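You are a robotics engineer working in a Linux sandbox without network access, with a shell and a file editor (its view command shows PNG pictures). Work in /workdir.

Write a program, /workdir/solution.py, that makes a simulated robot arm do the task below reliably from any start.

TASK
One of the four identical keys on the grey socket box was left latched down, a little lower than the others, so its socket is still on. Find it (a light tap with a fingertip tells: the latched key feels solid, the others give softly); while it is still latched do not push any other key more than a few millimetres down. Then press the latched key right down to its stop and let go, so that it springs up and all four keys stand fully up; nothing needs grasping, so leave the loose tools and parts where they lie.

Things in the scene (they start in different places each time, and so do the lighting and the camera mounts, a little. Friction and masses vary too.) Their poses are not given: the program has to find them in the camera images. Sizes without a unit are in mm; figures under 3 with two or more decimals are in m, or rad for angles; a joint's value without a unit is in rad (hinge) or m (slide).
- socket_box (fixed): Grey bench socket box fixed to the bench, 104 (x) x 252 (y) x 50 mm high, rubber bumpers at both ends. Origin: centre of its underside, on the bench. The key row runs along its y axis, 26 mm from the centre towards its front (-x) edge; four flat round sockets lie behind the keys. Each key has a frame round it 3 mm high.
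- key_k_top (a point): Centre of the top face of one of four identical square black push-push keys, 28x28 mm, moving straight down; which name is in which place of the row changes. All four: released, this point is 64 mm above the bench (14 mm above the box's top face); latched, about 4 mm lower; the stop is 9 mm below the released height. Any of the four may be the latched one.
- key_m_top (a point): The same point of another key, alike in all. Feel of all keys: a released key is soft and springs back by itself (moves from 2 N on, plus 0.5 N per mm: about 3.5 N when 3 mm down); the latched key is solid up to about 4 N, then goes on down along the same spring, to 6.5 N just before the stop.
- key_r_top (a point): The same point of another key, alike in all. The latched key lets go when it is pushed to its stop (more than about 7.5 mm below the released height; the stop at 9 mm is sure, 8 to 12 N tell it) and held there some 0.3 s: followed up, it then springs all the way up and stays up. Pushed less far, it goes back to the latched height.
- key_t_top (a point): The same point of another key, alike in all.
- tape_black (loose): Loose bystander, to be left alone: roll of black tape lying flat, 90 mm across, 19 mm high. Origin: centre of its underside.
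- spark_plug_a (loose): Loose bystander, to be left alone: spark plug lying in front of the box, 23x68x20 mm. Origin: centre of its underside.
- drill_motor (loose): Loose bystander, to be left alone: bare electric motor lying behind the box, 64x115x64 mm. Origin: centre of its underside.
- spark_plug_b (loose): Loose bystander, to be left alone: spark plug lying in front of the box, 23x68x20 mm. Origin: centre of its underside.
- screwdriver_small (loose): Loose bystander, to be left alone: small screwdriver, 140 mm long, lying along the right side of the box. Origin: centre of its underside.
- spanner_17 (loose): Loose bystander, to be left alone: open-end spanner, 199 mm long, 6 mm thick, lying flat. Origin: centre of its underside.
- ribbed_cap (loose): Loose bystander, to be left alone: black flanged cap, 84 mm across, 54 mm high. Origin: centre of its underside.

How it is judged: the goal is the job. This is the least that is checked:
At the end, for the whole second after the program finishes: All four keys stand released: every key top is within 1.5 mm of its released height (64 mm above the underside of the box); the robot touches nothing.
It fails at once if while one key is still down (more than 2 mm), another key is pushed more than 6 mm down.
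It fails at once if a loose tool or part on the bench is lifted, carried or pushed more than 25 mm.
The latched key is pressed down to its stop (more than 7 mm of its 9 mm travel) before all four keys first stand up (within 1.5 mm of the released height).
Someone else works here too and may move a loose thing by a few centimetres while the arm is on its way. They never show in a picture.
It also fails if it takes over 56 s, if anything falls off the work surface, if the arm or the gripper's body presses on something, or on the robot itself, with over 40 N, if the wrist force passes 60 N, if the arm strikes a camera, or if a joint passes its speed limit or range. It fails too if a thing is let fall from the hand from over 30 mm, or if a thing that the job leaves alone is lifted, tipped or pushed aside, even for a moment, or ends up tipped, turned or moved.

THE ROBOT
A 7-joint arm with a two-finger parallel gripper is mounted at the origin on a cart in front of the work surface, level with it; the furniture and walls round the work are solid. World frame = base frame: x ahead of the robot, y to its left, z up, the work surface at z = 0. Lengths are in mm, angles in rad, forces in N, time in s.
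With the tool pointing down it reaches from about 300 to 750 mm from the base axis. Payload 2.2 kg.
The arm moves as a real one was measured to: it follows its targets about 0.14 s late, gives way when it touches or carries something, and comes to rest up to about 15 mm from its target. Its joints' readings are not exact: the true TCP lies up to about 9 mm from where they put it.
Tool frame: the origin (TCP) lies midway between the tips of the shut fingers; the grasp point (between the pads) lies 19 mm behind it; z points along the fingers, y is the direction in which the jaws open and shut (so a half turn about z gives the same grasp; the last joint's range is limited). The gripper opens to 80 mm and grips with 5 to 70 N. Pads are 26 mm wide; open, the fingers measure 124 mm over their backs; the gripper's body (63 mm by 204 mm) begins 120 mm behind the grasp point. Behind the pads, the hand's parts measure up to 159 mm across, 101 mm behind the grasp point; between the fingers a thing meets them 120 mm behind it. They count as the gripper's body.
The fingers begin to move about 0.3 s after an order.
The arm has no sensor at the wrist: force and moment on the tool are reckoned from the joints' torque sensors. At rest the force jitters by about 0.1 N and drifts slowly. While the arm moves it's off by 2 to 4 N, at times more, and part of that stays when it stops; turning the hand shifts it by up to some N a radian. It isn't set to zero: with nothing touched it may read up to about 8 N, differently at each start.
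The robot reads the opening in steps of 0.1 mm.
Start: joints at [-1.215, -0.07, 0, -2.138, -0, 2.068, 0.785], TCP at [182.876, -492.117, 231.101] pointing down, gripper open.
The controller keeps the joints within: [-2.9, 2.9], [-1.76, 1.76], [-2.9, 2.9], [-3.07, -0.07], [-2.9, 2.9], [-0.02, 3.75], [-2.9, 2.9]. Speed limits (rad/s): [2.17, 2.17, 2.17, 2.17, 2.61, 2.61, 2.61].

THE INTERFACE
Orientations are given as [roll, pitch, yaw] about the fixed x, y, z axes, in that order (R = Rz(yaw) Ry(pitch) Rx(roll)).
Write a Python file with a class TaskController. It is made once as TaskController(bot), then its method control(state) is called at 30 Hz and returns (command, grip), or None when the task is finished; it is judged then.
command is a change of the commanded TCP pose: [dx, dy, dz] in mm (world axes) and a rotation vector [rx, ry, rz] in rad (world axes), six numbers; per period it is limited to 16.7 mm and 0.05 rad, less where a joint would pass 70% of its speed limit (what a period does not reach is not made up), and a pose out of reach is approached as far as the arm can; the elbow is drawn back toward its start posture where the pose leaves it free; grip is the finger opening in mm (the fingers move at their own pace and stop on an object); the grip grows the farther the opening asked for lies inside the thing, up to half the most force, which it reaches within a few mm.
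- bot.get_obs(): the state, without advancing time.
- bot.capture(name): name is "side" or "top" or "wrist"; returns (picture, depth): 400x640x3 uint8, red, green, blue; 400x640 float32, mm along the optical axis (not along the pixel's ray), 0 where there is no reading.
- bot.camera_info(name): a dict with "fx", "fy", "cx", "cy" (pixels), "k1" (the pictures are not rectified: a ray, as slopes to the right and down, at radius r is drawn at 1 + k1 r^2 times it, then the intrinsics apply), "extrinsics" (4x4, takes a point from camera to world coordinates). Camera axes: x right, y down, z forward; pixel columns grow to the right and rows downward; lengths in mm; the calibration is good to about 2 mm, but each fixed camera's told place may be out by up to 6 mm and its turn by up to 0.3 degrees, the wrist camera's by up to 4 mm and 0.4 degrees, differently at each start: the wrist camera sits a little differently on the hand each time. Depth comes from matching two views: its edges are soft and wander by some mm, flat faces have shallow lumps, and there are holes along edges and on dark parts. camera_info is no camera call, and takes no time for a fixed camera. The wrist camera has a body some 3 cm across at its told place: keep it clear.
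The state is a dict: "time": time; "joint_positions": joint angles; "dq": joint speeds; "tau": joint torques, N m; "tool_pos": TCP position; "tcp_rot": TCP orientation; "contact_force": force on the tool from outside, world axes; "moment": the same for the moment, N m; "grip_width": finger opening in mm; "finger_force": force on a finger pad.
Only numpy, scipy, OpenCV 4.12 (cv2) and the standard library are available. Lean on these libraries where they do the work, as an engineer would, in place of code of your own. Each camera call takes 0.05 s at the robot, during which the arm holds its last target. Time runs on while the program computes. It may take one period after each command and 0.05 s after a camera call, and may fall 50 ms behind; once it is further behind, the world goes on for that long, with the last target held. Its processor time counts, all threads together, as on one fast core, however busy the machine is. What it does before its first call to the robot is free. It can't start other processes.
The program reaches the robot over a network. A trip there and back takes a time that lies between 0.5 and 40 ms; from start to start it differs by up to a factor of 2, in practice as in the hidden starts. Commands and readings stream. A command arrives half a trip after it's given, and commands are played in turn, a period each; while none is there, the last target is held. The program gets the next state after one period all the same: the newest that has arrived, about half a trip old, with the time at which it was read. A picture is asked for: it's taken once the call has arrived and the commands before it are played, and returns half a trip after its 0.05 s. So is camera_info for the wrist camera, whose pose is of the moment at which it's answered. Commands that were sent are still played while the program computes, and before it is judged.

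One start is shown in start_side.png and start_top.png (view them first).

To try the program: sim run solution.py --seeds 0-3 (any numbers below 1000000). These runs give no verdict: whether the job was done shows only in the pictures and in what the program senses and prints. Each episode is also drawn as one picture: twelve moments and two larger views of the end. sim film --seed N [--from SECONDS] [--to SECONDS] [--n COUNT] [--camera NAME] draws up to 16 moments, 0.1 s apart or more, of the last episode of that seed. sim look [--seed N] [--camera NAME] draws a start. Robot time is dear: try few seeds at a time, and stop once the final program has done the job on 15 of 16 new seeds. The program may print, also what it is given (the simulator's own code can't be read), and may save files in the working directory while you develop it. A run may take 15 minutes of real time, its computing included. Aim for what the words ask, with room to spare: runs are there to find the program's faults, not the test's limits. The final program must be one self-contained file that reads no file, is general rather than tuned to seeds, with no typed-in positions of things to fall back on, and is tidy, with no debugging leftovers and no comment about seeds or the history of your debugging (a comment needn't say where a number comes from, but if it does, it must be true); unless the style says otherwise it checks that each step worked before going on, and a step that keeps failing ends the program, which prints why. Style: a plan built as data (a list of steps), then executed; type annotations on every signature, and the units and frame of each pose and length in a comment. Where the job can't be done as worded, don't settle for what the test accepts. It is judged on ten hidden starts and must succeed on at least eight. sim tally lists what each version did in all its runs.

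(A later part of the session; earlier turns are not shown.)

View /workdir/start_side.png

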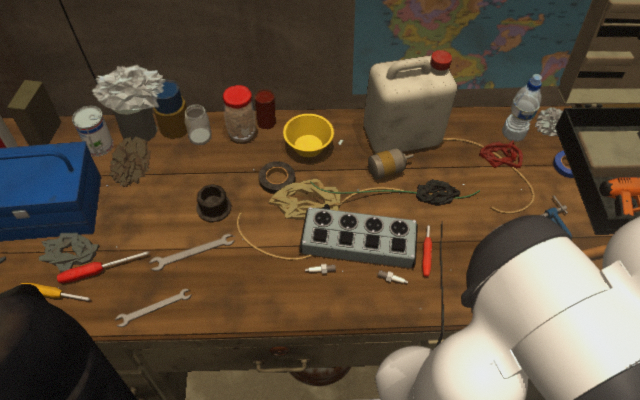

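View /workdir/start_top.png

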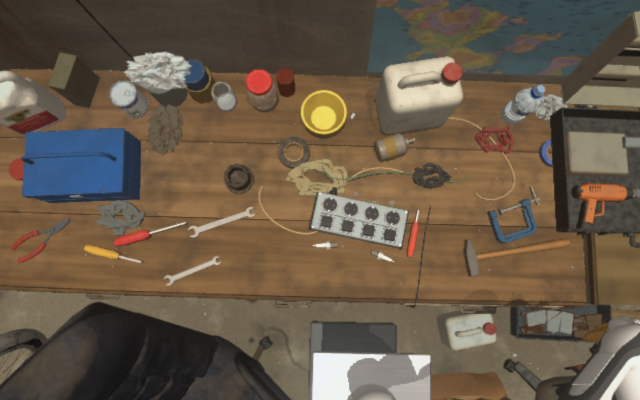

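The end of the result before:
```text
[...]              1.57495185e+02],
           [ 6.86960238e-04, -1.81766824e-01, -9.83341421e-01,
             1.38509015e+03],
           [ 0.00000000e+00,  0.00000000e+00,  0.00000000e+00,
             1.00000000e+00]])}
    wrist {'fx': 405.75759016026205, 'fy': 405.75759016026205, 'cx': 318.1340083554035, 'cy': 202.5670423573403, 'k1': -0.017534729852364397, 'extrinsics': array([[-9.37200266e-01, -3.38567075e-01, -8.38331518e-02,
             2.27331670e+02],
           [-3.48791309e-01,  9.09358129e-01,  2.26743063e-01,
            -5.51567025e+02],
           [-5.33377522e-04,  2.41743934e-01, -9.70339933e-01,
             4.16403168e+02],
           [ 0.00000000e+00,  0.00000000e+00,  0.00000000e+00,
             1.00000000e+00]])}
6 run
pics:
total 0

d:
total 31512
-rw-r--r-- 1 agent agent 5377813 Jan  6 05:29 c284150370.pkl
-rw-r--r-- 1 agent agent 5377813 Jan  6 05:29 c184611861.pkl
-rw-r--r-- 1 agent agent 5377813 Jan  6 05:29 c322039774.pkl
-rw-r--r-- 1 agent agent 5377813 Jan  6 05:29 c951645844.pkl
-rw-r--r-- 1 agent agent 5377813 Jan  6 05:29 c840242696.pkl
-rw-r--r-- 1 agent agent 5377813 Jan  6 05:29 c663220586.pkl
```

```bash
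cd /workdir; cat > v.py <<'E'
import numpy as np, pickle, glob, cv2, os
def cloud(dep,ci):
    h,w=dep.shape
    uv=np.stack(np.meshgrid(np.arange(w),np.arange(h)),-1).reshape(-1,1,2).astype(np.float32)
    K=np.array([[ci['fx'],0,ci['cx']],[0,ci['fy'],ci['cy']],[0,0,1]])
    r=cv2.undistortPoints(uv,K,np.array([ci['k1'],0,0,0])).reshape(h,w,2)
    P=np.dstack([r*dep[...,None],dep]); E=ci['extrinsics']
    return P@E[:3,:3].T+E[:3,3]
if __name__=='__main__':
  rows=[]
  for f in sorted(glob.glob('d/c*.pkl'),key=os.path.getmtime):
    st,d=pickle.load(open(f,'rb'))
    r=[]
    for n in ('top','side'):
        (im,dep),ci=d[n]; P=cloud(dep,ci)
        z=cv2.applyColorMap(np.clip(P[...,2]*2.5+25,0,255).astype(np.uint8),cv2.COLORMAP_TURBO); z[dep==0]=0
        r+= [im[120:300,200:500,::-1],z[120:300,200:500]]
    rows.append(np.hstack(r))
  cv2.imwrite('a.png',cv2.resize(np.vstack(rows),None,fx=1.5,fy=1.5))
  cv2.imwrite('b.png',d['wrist'][0][0][...,::-1])
E
python3 v.py
```

View /workdir/a.png

View /workdir/b.png

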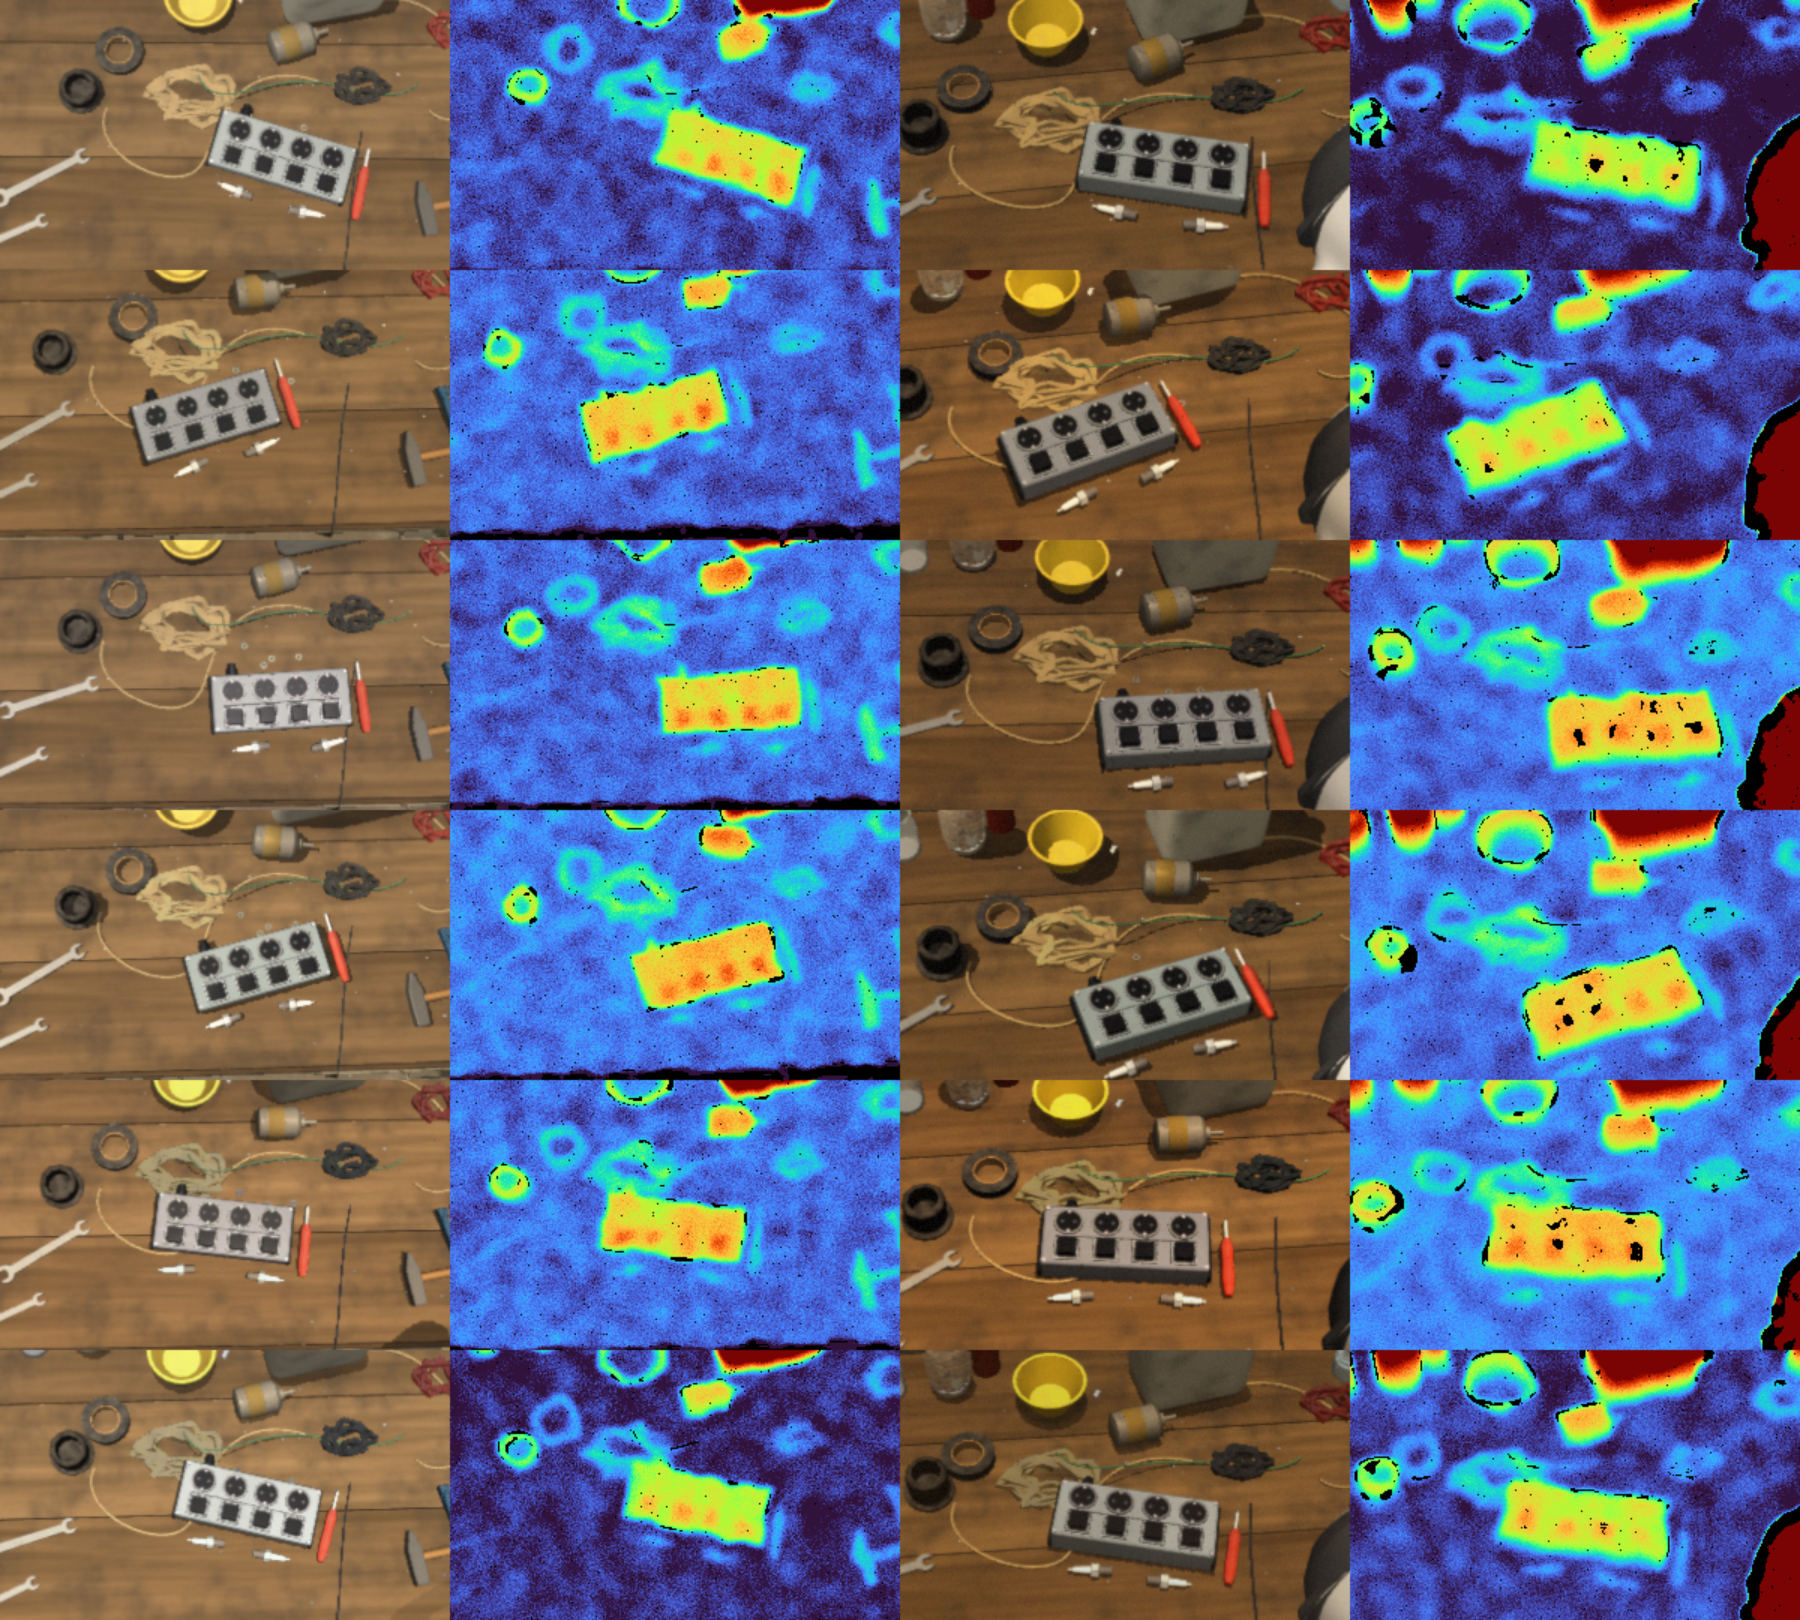

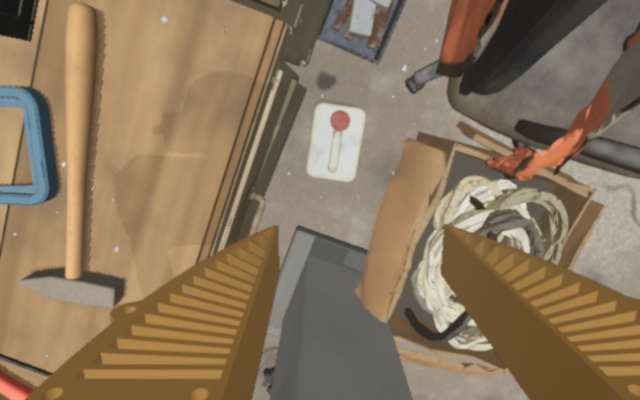

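```bash
cd /workdir; cat > ex.py <<'E'
import numpy as np, pickle, cv2
from scipy.spatial.transform import Rotation as R
def cloud(dep,ci):
    h,w=dep.shape
    uv=np.stack(np.meshgrid(np.arange(w),np.arange(h)),-1).reshape(-1,1,2).astype(np.float32)
    K=np.array([[ci['fx'],0,ci['cx']],[0,ci['fy'],ci['cy']],[0,0,1]])
    r=cv2.undistortPoints(uv,K,np.array([ci['k1'],0,0,0])).reshape(h,w,2)
    P=np.dstack([r*dep[...,None],dep]); E=ci['extrinsics']
    return P@E[:3,:3].T+E[:3,3]
def findbox(dep,ci):
    P=cloud(dep,ci); m=((dep>0)&(P[...,2]>32)&(P[...,2]<85)).astype(np.uint8)
    m=cv2.morphologyEx(m,cv2.MORPH_CLOSE,np.ones((3,3)))
    m=cv2.morphologyEx(m,cv2.MORPH_OPEN,cv2.getStructuringElement(cv2.MORPH_ELLIPSE,(19,19)))
    n,l=cv2.connectedComponents(m); best=None
    for i in range(1,n):
        p=P[(l==i)&(dep>0)][:,:2].astype(np.float32)
        c,(a,b),ang=cv2.minAreaRect(p)
        if a>b: a,b,ang=b,a,ang+90
        e=abs(a-104)+abs(b-252)
        if best is None or e<best[0]: best=(e,np.array(c),np.radians((ang+90)%180-90))
    return best
class TaskController:
    def __init__(s,bot):
        s.bot=bot; s.g=s.run(); s.log=[]; s.pics=[]; s.p=None
    def control(s,st):
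        s.st=st
        if s.p is None: s.p=st['tool_pos'].copy(); s.r=R.from_euler('xyz',st['tcp_rot'])
        s.log.append((st,s.p.copy()))
        try: p,r=next(s.g)
        except StopIteration:
            pickle.dump((s.log,s.pics,s.box),open('d/e%d.pkl'%(np.random.default_rng().integers(1e9)),'wb')); return None
        c=np.r_[p-s.p,(r*s.r.inv()).as_rotvec()]; s.p,s.r=p,r
        return c,0
    def move(s,p,r,T):
        p0,r0=s.p,s.r; w=(r*r0.inv()).as_rotvec(); n=int(T*30)
        for i in range(1,n+1):
            u=i/n; u=u*u*(3-2*u)
            yield p0+(p-p0)*u, R.from_rotvec(w*u)*r0
    def wait(s,T):
        for i in range(int(T*30)): yield s.p,s.r
    def pic(s):
        s.pics.append((s.bot.capture('wrist'),s.bot.camera_info('wrist'),s.st))
        print(s.st['time'],s.st['tool_pos']-s.p,(R.from_euler('xyz',s.st['tcp_rot'])*s.r.inv()).as_rotvec(),s.st['contact_force'])
    def run(s):
        e,c,yaw=s.box=findbox(s.bot.capture('top')[1],s.bot.camera_info('top')); print(s.box)
        Rb=R.from_euler('z',yaw); r=R.from_euler('xyz',[np.pi,0,yaw])
        W=lambda *v: Rb.apply(v)+np.r_[c,0]
        yield from s.move(W(-80,0,180),r,3)
        for v in [(-80,0,180),(-70,0,110),(-130,0,110),(-26,-30,90)]:
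            yield from s.move(W(*v),r,1)
            yield from s.wait(1); s.pic()
E
sim run ex.py --seeds 0-2; cat > v2.py <<'E'
from v import *
for k,f in enumerate(sorted(glob.glob('d/e*.pkl'),key=os.path.getmtime)):
    log,pics,box=pickle.load(open(f,'rb')); rows=[]
    for (im,dep),ci,st in pics:
        P=cloud(dep,ci)
        z=cv2.applyColorMap(np.clip((P[...,2]-35)*6,0,255).astype(np.uint8),cv2.COLORMAP_TURBO); z[dep==0]=0
        rows.append(np.hstack([im[...,::-1],z]))
    cv2.imwrite('w%d.png'%k,np.vstack(rows))
E
python3 v2.py
```

View /workdir/w0.png

View /workdir/w2.png

```text
seed 0: ran (12.72 s)
  peaks (forces smoothed over 0.04 s; joint_speed as a share of its limit): {'wrist_N': 0.81, 'joint_speed': 0.23}
  printed:
    (12.6787109375, array([511.99606323,  -3.48756409]), np.float64(-0.30257145198188107))
    5.0583 [-6.2526771   0.16372331 -0.79704265] [0.01052374 0.00268979 0.00847355] [-8.07216431 -0.6863074  -2.65476084]
    7.15 [-1.07928966  0.94602857 -0.0284138 ] [0.0135091  0.00839189 0.00812147] [-6.97251806  0.44912416 -1.76820757]
    9.2333 [ 3.53597707 -0.4972286  -4.60102297] [0.00597461 0.01982186 0.01039354] [-7.50171209 -1.58172646 -1.63588294]
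    11.3167 [-4.43854066  5.69832935 -1.87479457] [ 0.00984232  0.00373779 -0.01593291] [-7.22042082 -0.22894469 -1.5824249 ]
seed 1: ran (12.75 s, 0.05 s of it while the program computed)
  peaks (forces smoothed over 0.04 s; joint_speed as a share of its limit): {'wrist_N': 0.77, 'joint_speed': 0.29}
  printed:
    (13.596878051757812, array([495.37716675, 121.63825226]), np.float64(0.18623498818729564))
    5.1083 [-5.70438812 -1.40208458 -0.73820568] [0.0095645  0.00485088 0.00805394] [ 1.15408494  7.3006824  -1.63221289]
    7.1917 [-1.08855951  0.2780418  -0.02074141] [0.01125349 0.01096308 0.00769872] [ 1.69865169  6.26475006 -0.0933354 ]
    9.275 [ 3.35346844  0.61678887 -4.59079002] [0.0058722  0.02169056 0.00814539] [ 1.36370986  6.11874445 -0.31856252]
    11.3583 [-5.19442335  4.968044   -2.23304321] [ 0.00918054  0.00514735 -0.01596801] [ 2.77275366  5.72095747 -1.10864335]
seed 2: ran (12.72 s)
  peaks (forces smoothed over 0.04 s; joint_speed as a share of its limit): {'wrist_N': 0.78, 'joint_speed': 0.26}
  printed:
    (21.57891845703125, array([487.61044312,  28.85489655]), np.float64(0.21010887913455414))
    5.0583 [-5.99970823  0.102687   -0.74668792] [0.00993543 0.00195131 0.00818693] [1.58661861 2.03181385 0.94289382]
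    7.15 [-1.22552695  0.60508684  0.23632676] [0.01226008 0.00801209 0.00779362] [-0.12952599  0.83627366 -2.17511839]
    9.2417 [ 3.9809347   0.69762549 -4.64278072] [ 0.00776276  0.01606723 -0.0105783 ] [ 1.19901951  0.95046234 -2.78712764]
    11.325 [-4.51443989  1.90726651 -2.0748422 ] [ 0.00999545  0.00421875 -0.01324272] [-0.54034826  1.32978019 -1.36572918]
seed 0 drawn, picture: /workdir/pics/film_9_0.png
seed 1 drawn, picture: /workdir/pics/film_9_1.png
seed 2 drawn, picture: /workdir/pics/film_9_2.png
3 run
```

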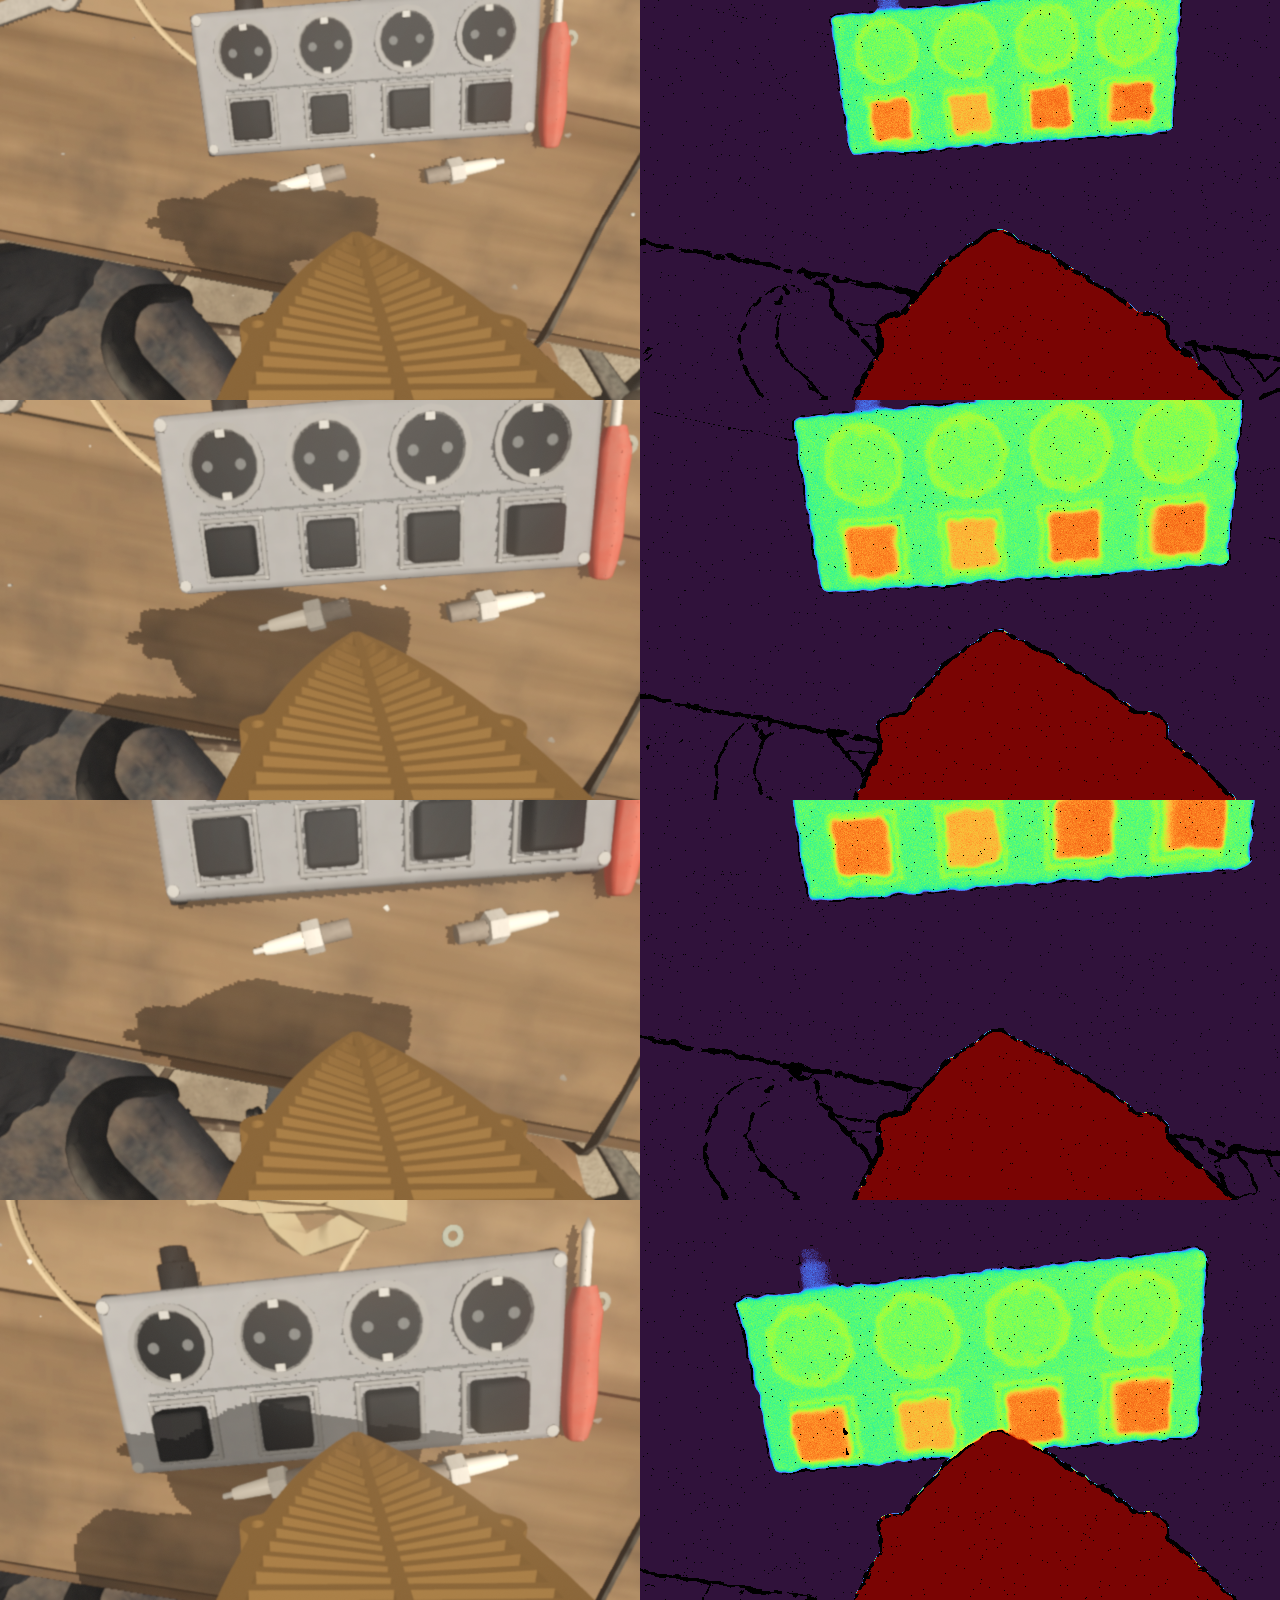

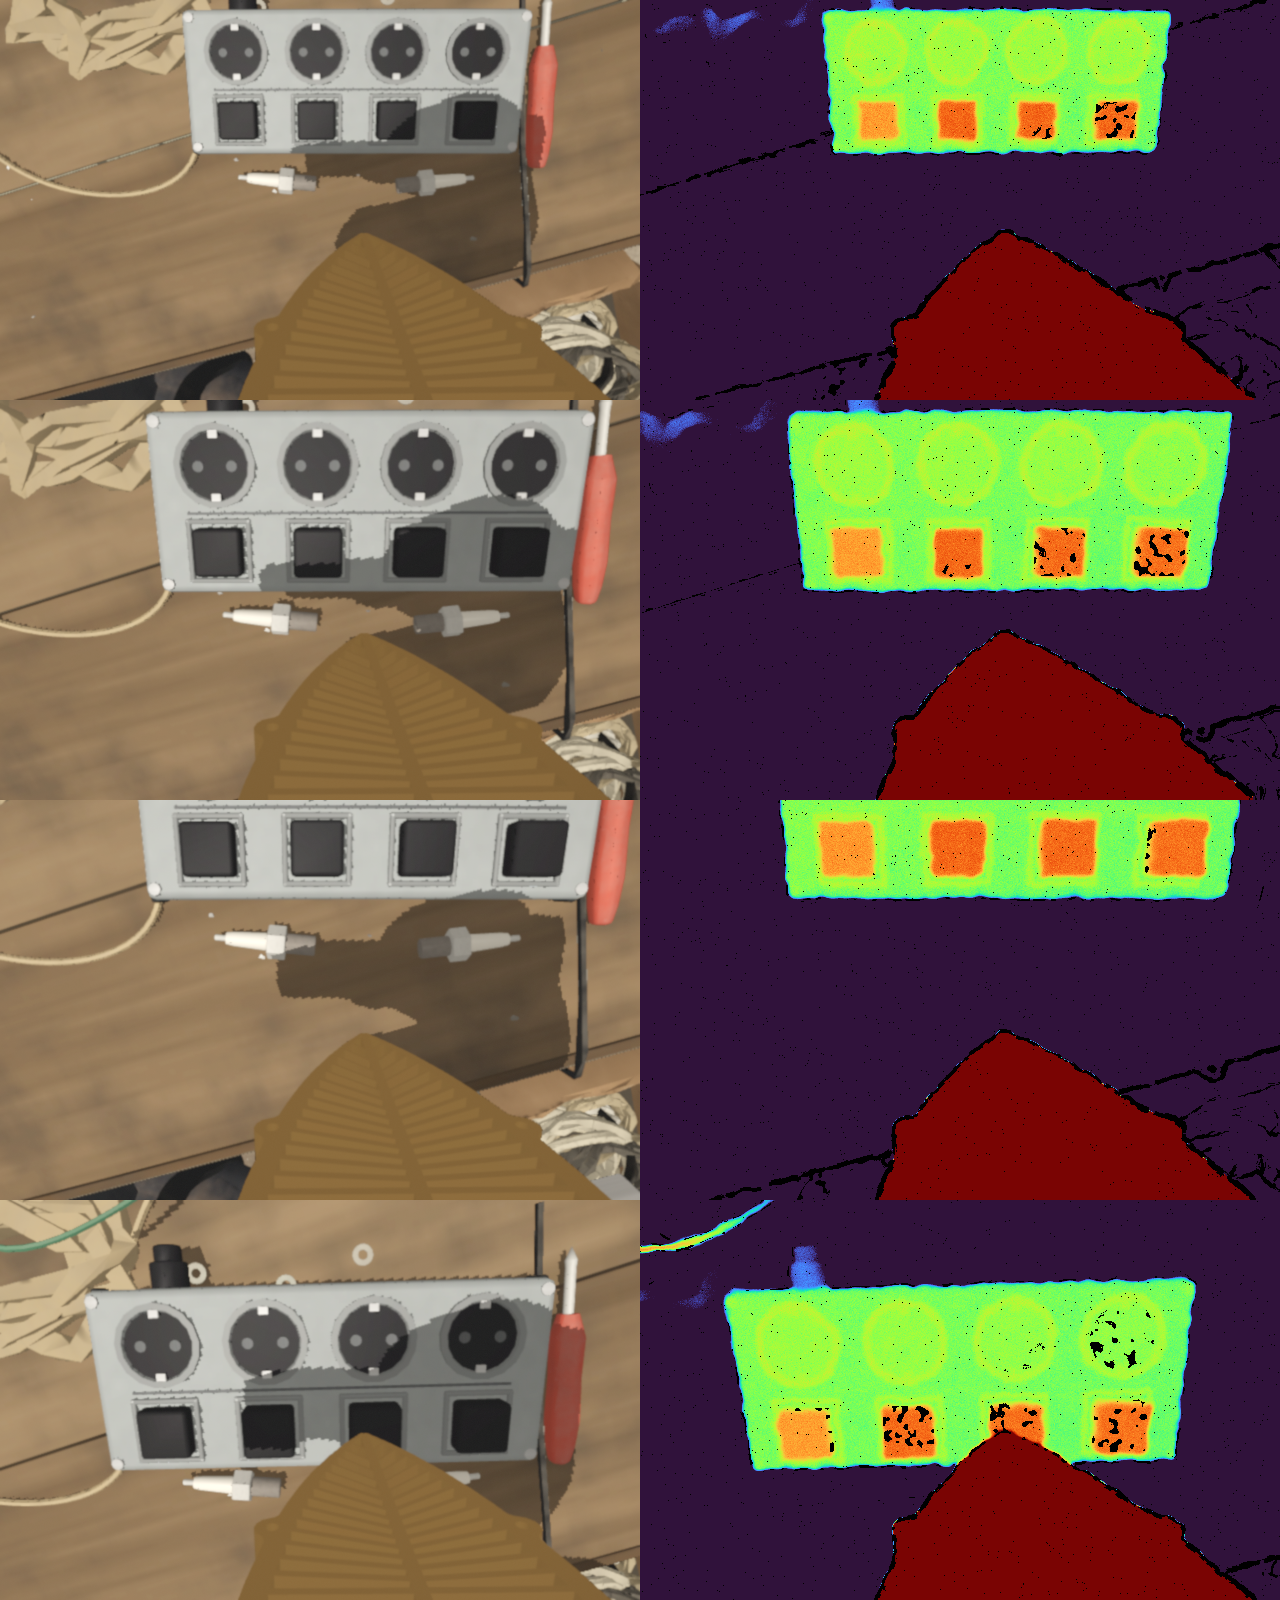

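```bash
cd /workdir; cat > v3.py <<'E'
from v import *
from scipy.spatial.transform import Rotation as R
np.set_printoptions(precision=2,suppress=True,linewidth=150)
tiles=[]
for k,f in enumerate(sorted(glob.glob('d/e*.pkl'),key=os.path.getmtime)):
    log,pics,box=pickle.load(open(f,'rb')); print(f)
    for j,((im,dep),ci,st) in enumerate(pics):
        P=cloud(dep,ci); ok=dep>0
        m=ok&(abs(P[...,2]-50)<12)
        A=np.dstack([P[...,:2],np.ones_like(dep)])
        z0=np.median(P[m][:,2]); m&=abs(P[...,2]-z0)<4
        for t in (2,1.2,1):
            c=np.linalg.lstsq(A[m],P[m][:,2],rcond=None)[0]; h=P[...,2]-A@c; m=ok&(abs(h)<t)
        km=(ok&(h>7)&(h<18)).astype(np.uint8)
        km=cv2.morphologyEx(km,cv2.MORPH_CLOSE,np.ones((9,9)));km=cv2.morphologyEx(km,cv2.MORPH_OPEN,np.ones((9,9)))
        n,l=cv2.connectedComponents(km); out=[]
        for i in range(1,n):
            q=(l==i)&ok; cc,s,a=cv2.minAreaRect(P[q][:,:2].astype(np.float32))
            out.append([*cc,*s,np.median(P[q][:,2]),np.median(h[q]),np.median(im[q])])
        print(z0,c[:2]*1000);print(np.array(sorted(out,key=lambda o:o[1])))
        T=(P-st['tool_pos'])@R.from_euler('xyz',st['tcp_rot']).as_matrix()
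        fm=ok&(abs(T[...,0])<25)&(abs(T[...,1])<25)&(T[...,2]>-40)&(T[...,2]<10)
        fm=cv2.morphologyEx(fm.astype(np.uint8),cv2.MORPH_OPEN,np.ones((3,3)))>0
        F=T[fm]
        if j==1:
          for a in range(-24,8,3):
            q=F[(F[:,2]>a)&(F[:,2]<a+3)]
            if len(q): print('   tip',a,len(q),np.percentile(q[:,0],[5,50,95]),np.percentile(q[:,1],[2,50,98]))
          z=cv2.applyColorMap(np.clip((T[...,2]+30)*6,0,255).astype(np.uint8),cv2.COLORMAP_TURBO); z[~ok]=0
          tiles.append(cv2.resize(np.hstack([im[210:290,310:410,::-1],z[210:290,310:410]]),None,fx=5,fy=5,interpolation=0))
cv2.imwrite('a.png',np.vstack(tiles))
E
python3 v3.py
```

View /workdir/a.png

View /workdir/pics/film_9_0.png

```text
d/e84970096.pkl
53.83516085311976 [12.92 -1.17]
[[500.6   18.81  27.2   31.85  66.88  13.08  88.  ]
 [484.9   74.49  29.97  29.71  66.75  13.21  92.  ]
 [469.54 130.86  28.28  28.25  63.41  10.15  91.  ]
 [454.27 187.53  30.03  30.47  66.25  13.21  81.  ]]
53.822386203906305 [13.58 -0.46]
[[500.23  18.59  28.26  32.27  66.95  13.23  82.  ]
 [484.98  75.52  28.27  29.62  66.7   13.22  86.  ]
 [469.35 131.28  28.69  27.45  63.51  10.28  86.  ]
 [453.19 187.92  30.8   30.3   66.22  13.21  71.  ]]
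   tip -24 164 [ 8.03 10.22 11.3 ] [-19.24  -3.46  14.02]
   tip -21 151 [ 7.83 10.13 11.42] [-17.2   -3.06  14.14]
   tip -18 147 [ 7.79 10.17 11.63] [-15.86  -2.28  10.24]
   tip -15 88 [ 8.21 10.4  11.88] [-15.17  -2.91  10.28]
   tip -12 79 [ 7.57 10.43 12.09] [-14.63  -2.96   8.36]
   tip -9 74 [ 7.86 10.6  11.91] [-13.81  -4.34   5.49]
   tip -6 28 [ 6.53 10.67 11.42] [-13.48  -2.51   7.99]
   tip -3 24 [ 3.83  8.63 11.06] [-16.32  -2.43   8.44]
   tip 0 9 [3.45 8.25 9.66] [-13.88  -6.    10.61]
   tip 3 16 [1.53 8.16 9.44] [-17.87  -1.1    9.76]
   tip 6 5 [0.63 6.14 8.21] [-14.91  -2.74   3.45]
53.263273539932186 [12.58  0.01]
[[498.46  19.19  24.02  33.5   66.81  13.3   72.  ]
 [485.45  75.97  29.41  31.98  66.75  13.42  86.  ]
 [469.46 131.82  28.56  27.78  63.62  10.49  90.  ]
 [453.42 188.66  30.15  30.53  66.43  13.49  80.  ]]
53.635077662725195 [ 9.02 -0.55]
[[499.6   18.8   31.32  31.87  66.75  13.21  84.  ]
 [482.17  73.98  35.7   31.01  66.63  13.26  76.  ]
 [469.25 131.25  30.51  28.89  63.35  10.14  50.  ]
 [452.48 188.09  31.23  31.8   66.22  13.17  41.  ]]
d/e650121443.pkl
52.69355983528445 [11.7  -7.54]
[[479.85 -70.21  27.51  31.49  66.16  13.02  51.  ]
 [466.75 -14.01  28.43  29.25  65.56  13.    57.  ]
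 [451.56  43.33  28.73  27.6   65.07  13.1   69.  ]
 [439.16  99.15  27.33  27.38  61.3    9.91  85.  ]]
52.653376309087534 [13.12 -6.07]
[[479.37 -69.27  30.22  30.98  66.11  13.2   47.  ]
 [465.75 -13.    29.13  29.38  65.63  13.26  51.  ]
 [451.87  43.49  29.26  27.79  65.16  13.31  61.  ]
 [438.81 100.26  28.15  28.6   61.6   10.27  77.  ]]
   tip -24 164 [ 6.87  9.17 10.58] [-13.75   0.84  14.29]
   tip -21 120 [ 6.15  8.86 10.5 ] [-14.49   0.35  18.53]
   tip -18 154 [ 6.39  8.92 10.29] [-10.99   4.28  13.14]
   tip -15 98 [ 4.77  9.06 10.2 ] [-19.75   4.08  18.15]
   tip -12 82 [ 4.33  9.08 10.28] [-14.72   1.44  13.17]
   tip -9 70 [ 6.5   8.76 10.21] [-7.27  1.31 17.75]
   tip -6 43 [ 2.41  8.76 10.09] [-13.32   1.01  13.67]
   tip -3 23 [6.17 7.75 9.46] [-11.84   1.92  10.09]
   tip 0 13 [-1.08  7.36  8.7 ] [-14.36   2.55  13.42]
   tip 3 9 [0.83 6.23 7.94] [-11.12  -0.57   5.97]
   tip 6 4 [-2.9   1.75  6.24] [-13.06  -2.89  15.77]
52.27871270745652 [10.27 -6.39]
[[479.97 -69.07  28.31  31.72  66.17  13.44  51.  ]
 [466.56 -12.71  28.19  30.75  65.73  13.5   58.  ]
 [452.49  44.05  29.13  29.14  65.23  13.5   77.  ]
 [438.6  101.29  27.6   29.45  61.72  10.47 102.  ]]
52.354076557948204 [10.22 -7.01]
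[[478.54 -70.16  32.29  31.78  65.79  13.08  43.  ]
 [471.9  -11.6   16.95  29.23  65.42  13.2   46.  ]
 [451.41  44.17  31.55  29.43  64.77  13.13  52.  ]
 [438.51 100.52  29.16  29.14  61.22  10.11  59.  ]]
d/e345688285.pkl
55.386270253296175 [12.77 -1.58]
[[458.   -84.59  32.38  28.11  67.67  12.88  33.  ]
 [474.72 -29.29  27.27  26.57  67.9   12.96  62.  ]
 [490.91  25.95  27.94  28.71  68.01  12.97  73.  ]
 [507.71  81.45  27.39  26.05  65.16   9.97  75.  ]]
55.03723191365859 [12.92 -0.32]
[[457.84 -84.27  31.89  28.34  67.44  13.11  32.  ]
 [474.29 -28.85  29.56  29.06  67.71  13.19  33.  ]
 [490.22  27.17  28.03  29.36  67.97  13.26  68.  ]
 [507.55  82.54  29.34  28.32  65.06  10.15  72.  ]]
   tip -24 163 [ 7.45 10.   11.1 ] [-16.26   0.14  15.92]
   tip -21 172 [ 7.46  9.85 11.34] [-9.5   2.5  16.88]
   tip -18 130 [ 7.44 10.2  11.58] [-11.21   1.5   16.12]
   tip -15 74 [ 5.96 10.19 11.49] [-14.41   0.83  16.03]
   tip -12 78 [ 5.79 10.14 11.57] [-16.73   0.71  12.56]
   tip -9 60 [ 5.54 10.45 11.53] [-12.53  -0.12  12.37]
   tip -6 22 [ 6.33 10.06 11.16] [-5.42  1.14 15.83]
   tip -3 18 [ 3.56  8.4  10.29] [-7.06  2.36 16.69]
   tip 0 14 [1.61 8.79 9.98] [-13.14   1.4   17.17]
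   tip 3 11 [1.17 5.42 8.92] [-8.88  2.96 18.14]
   tip 6 7 [-3.07  4.23  7.24] [-14.99   3.9   16.25]
54.66541913987143 [8.96 2.04]
[[458.17 -84.32  32.27  29.32  67.46  13.3   53.  ]
 [475.06 -28.32  30.82  29.09  67.83  13.42  61.  ]
 [491.23  27.26  30.11  28.32  68.08  13.43  73.  ]
 [507.78  83.25  28.68  27.58  65.43  10.51  73.  ]]
54.86101670554203 [10.5   0.58]
[[456.62 -84.07  31.84  31.08  67.28  13.08  32.  ]
 [479.42 -33.2   33.69  19.85  67.58  13.13  33.  ]
 [490.68  26.98  29.58  30.59  67.77  13.15  34.  ]
 [506.79  81.76  28.25  28.81  64.99  10.16  62.  ]]
```

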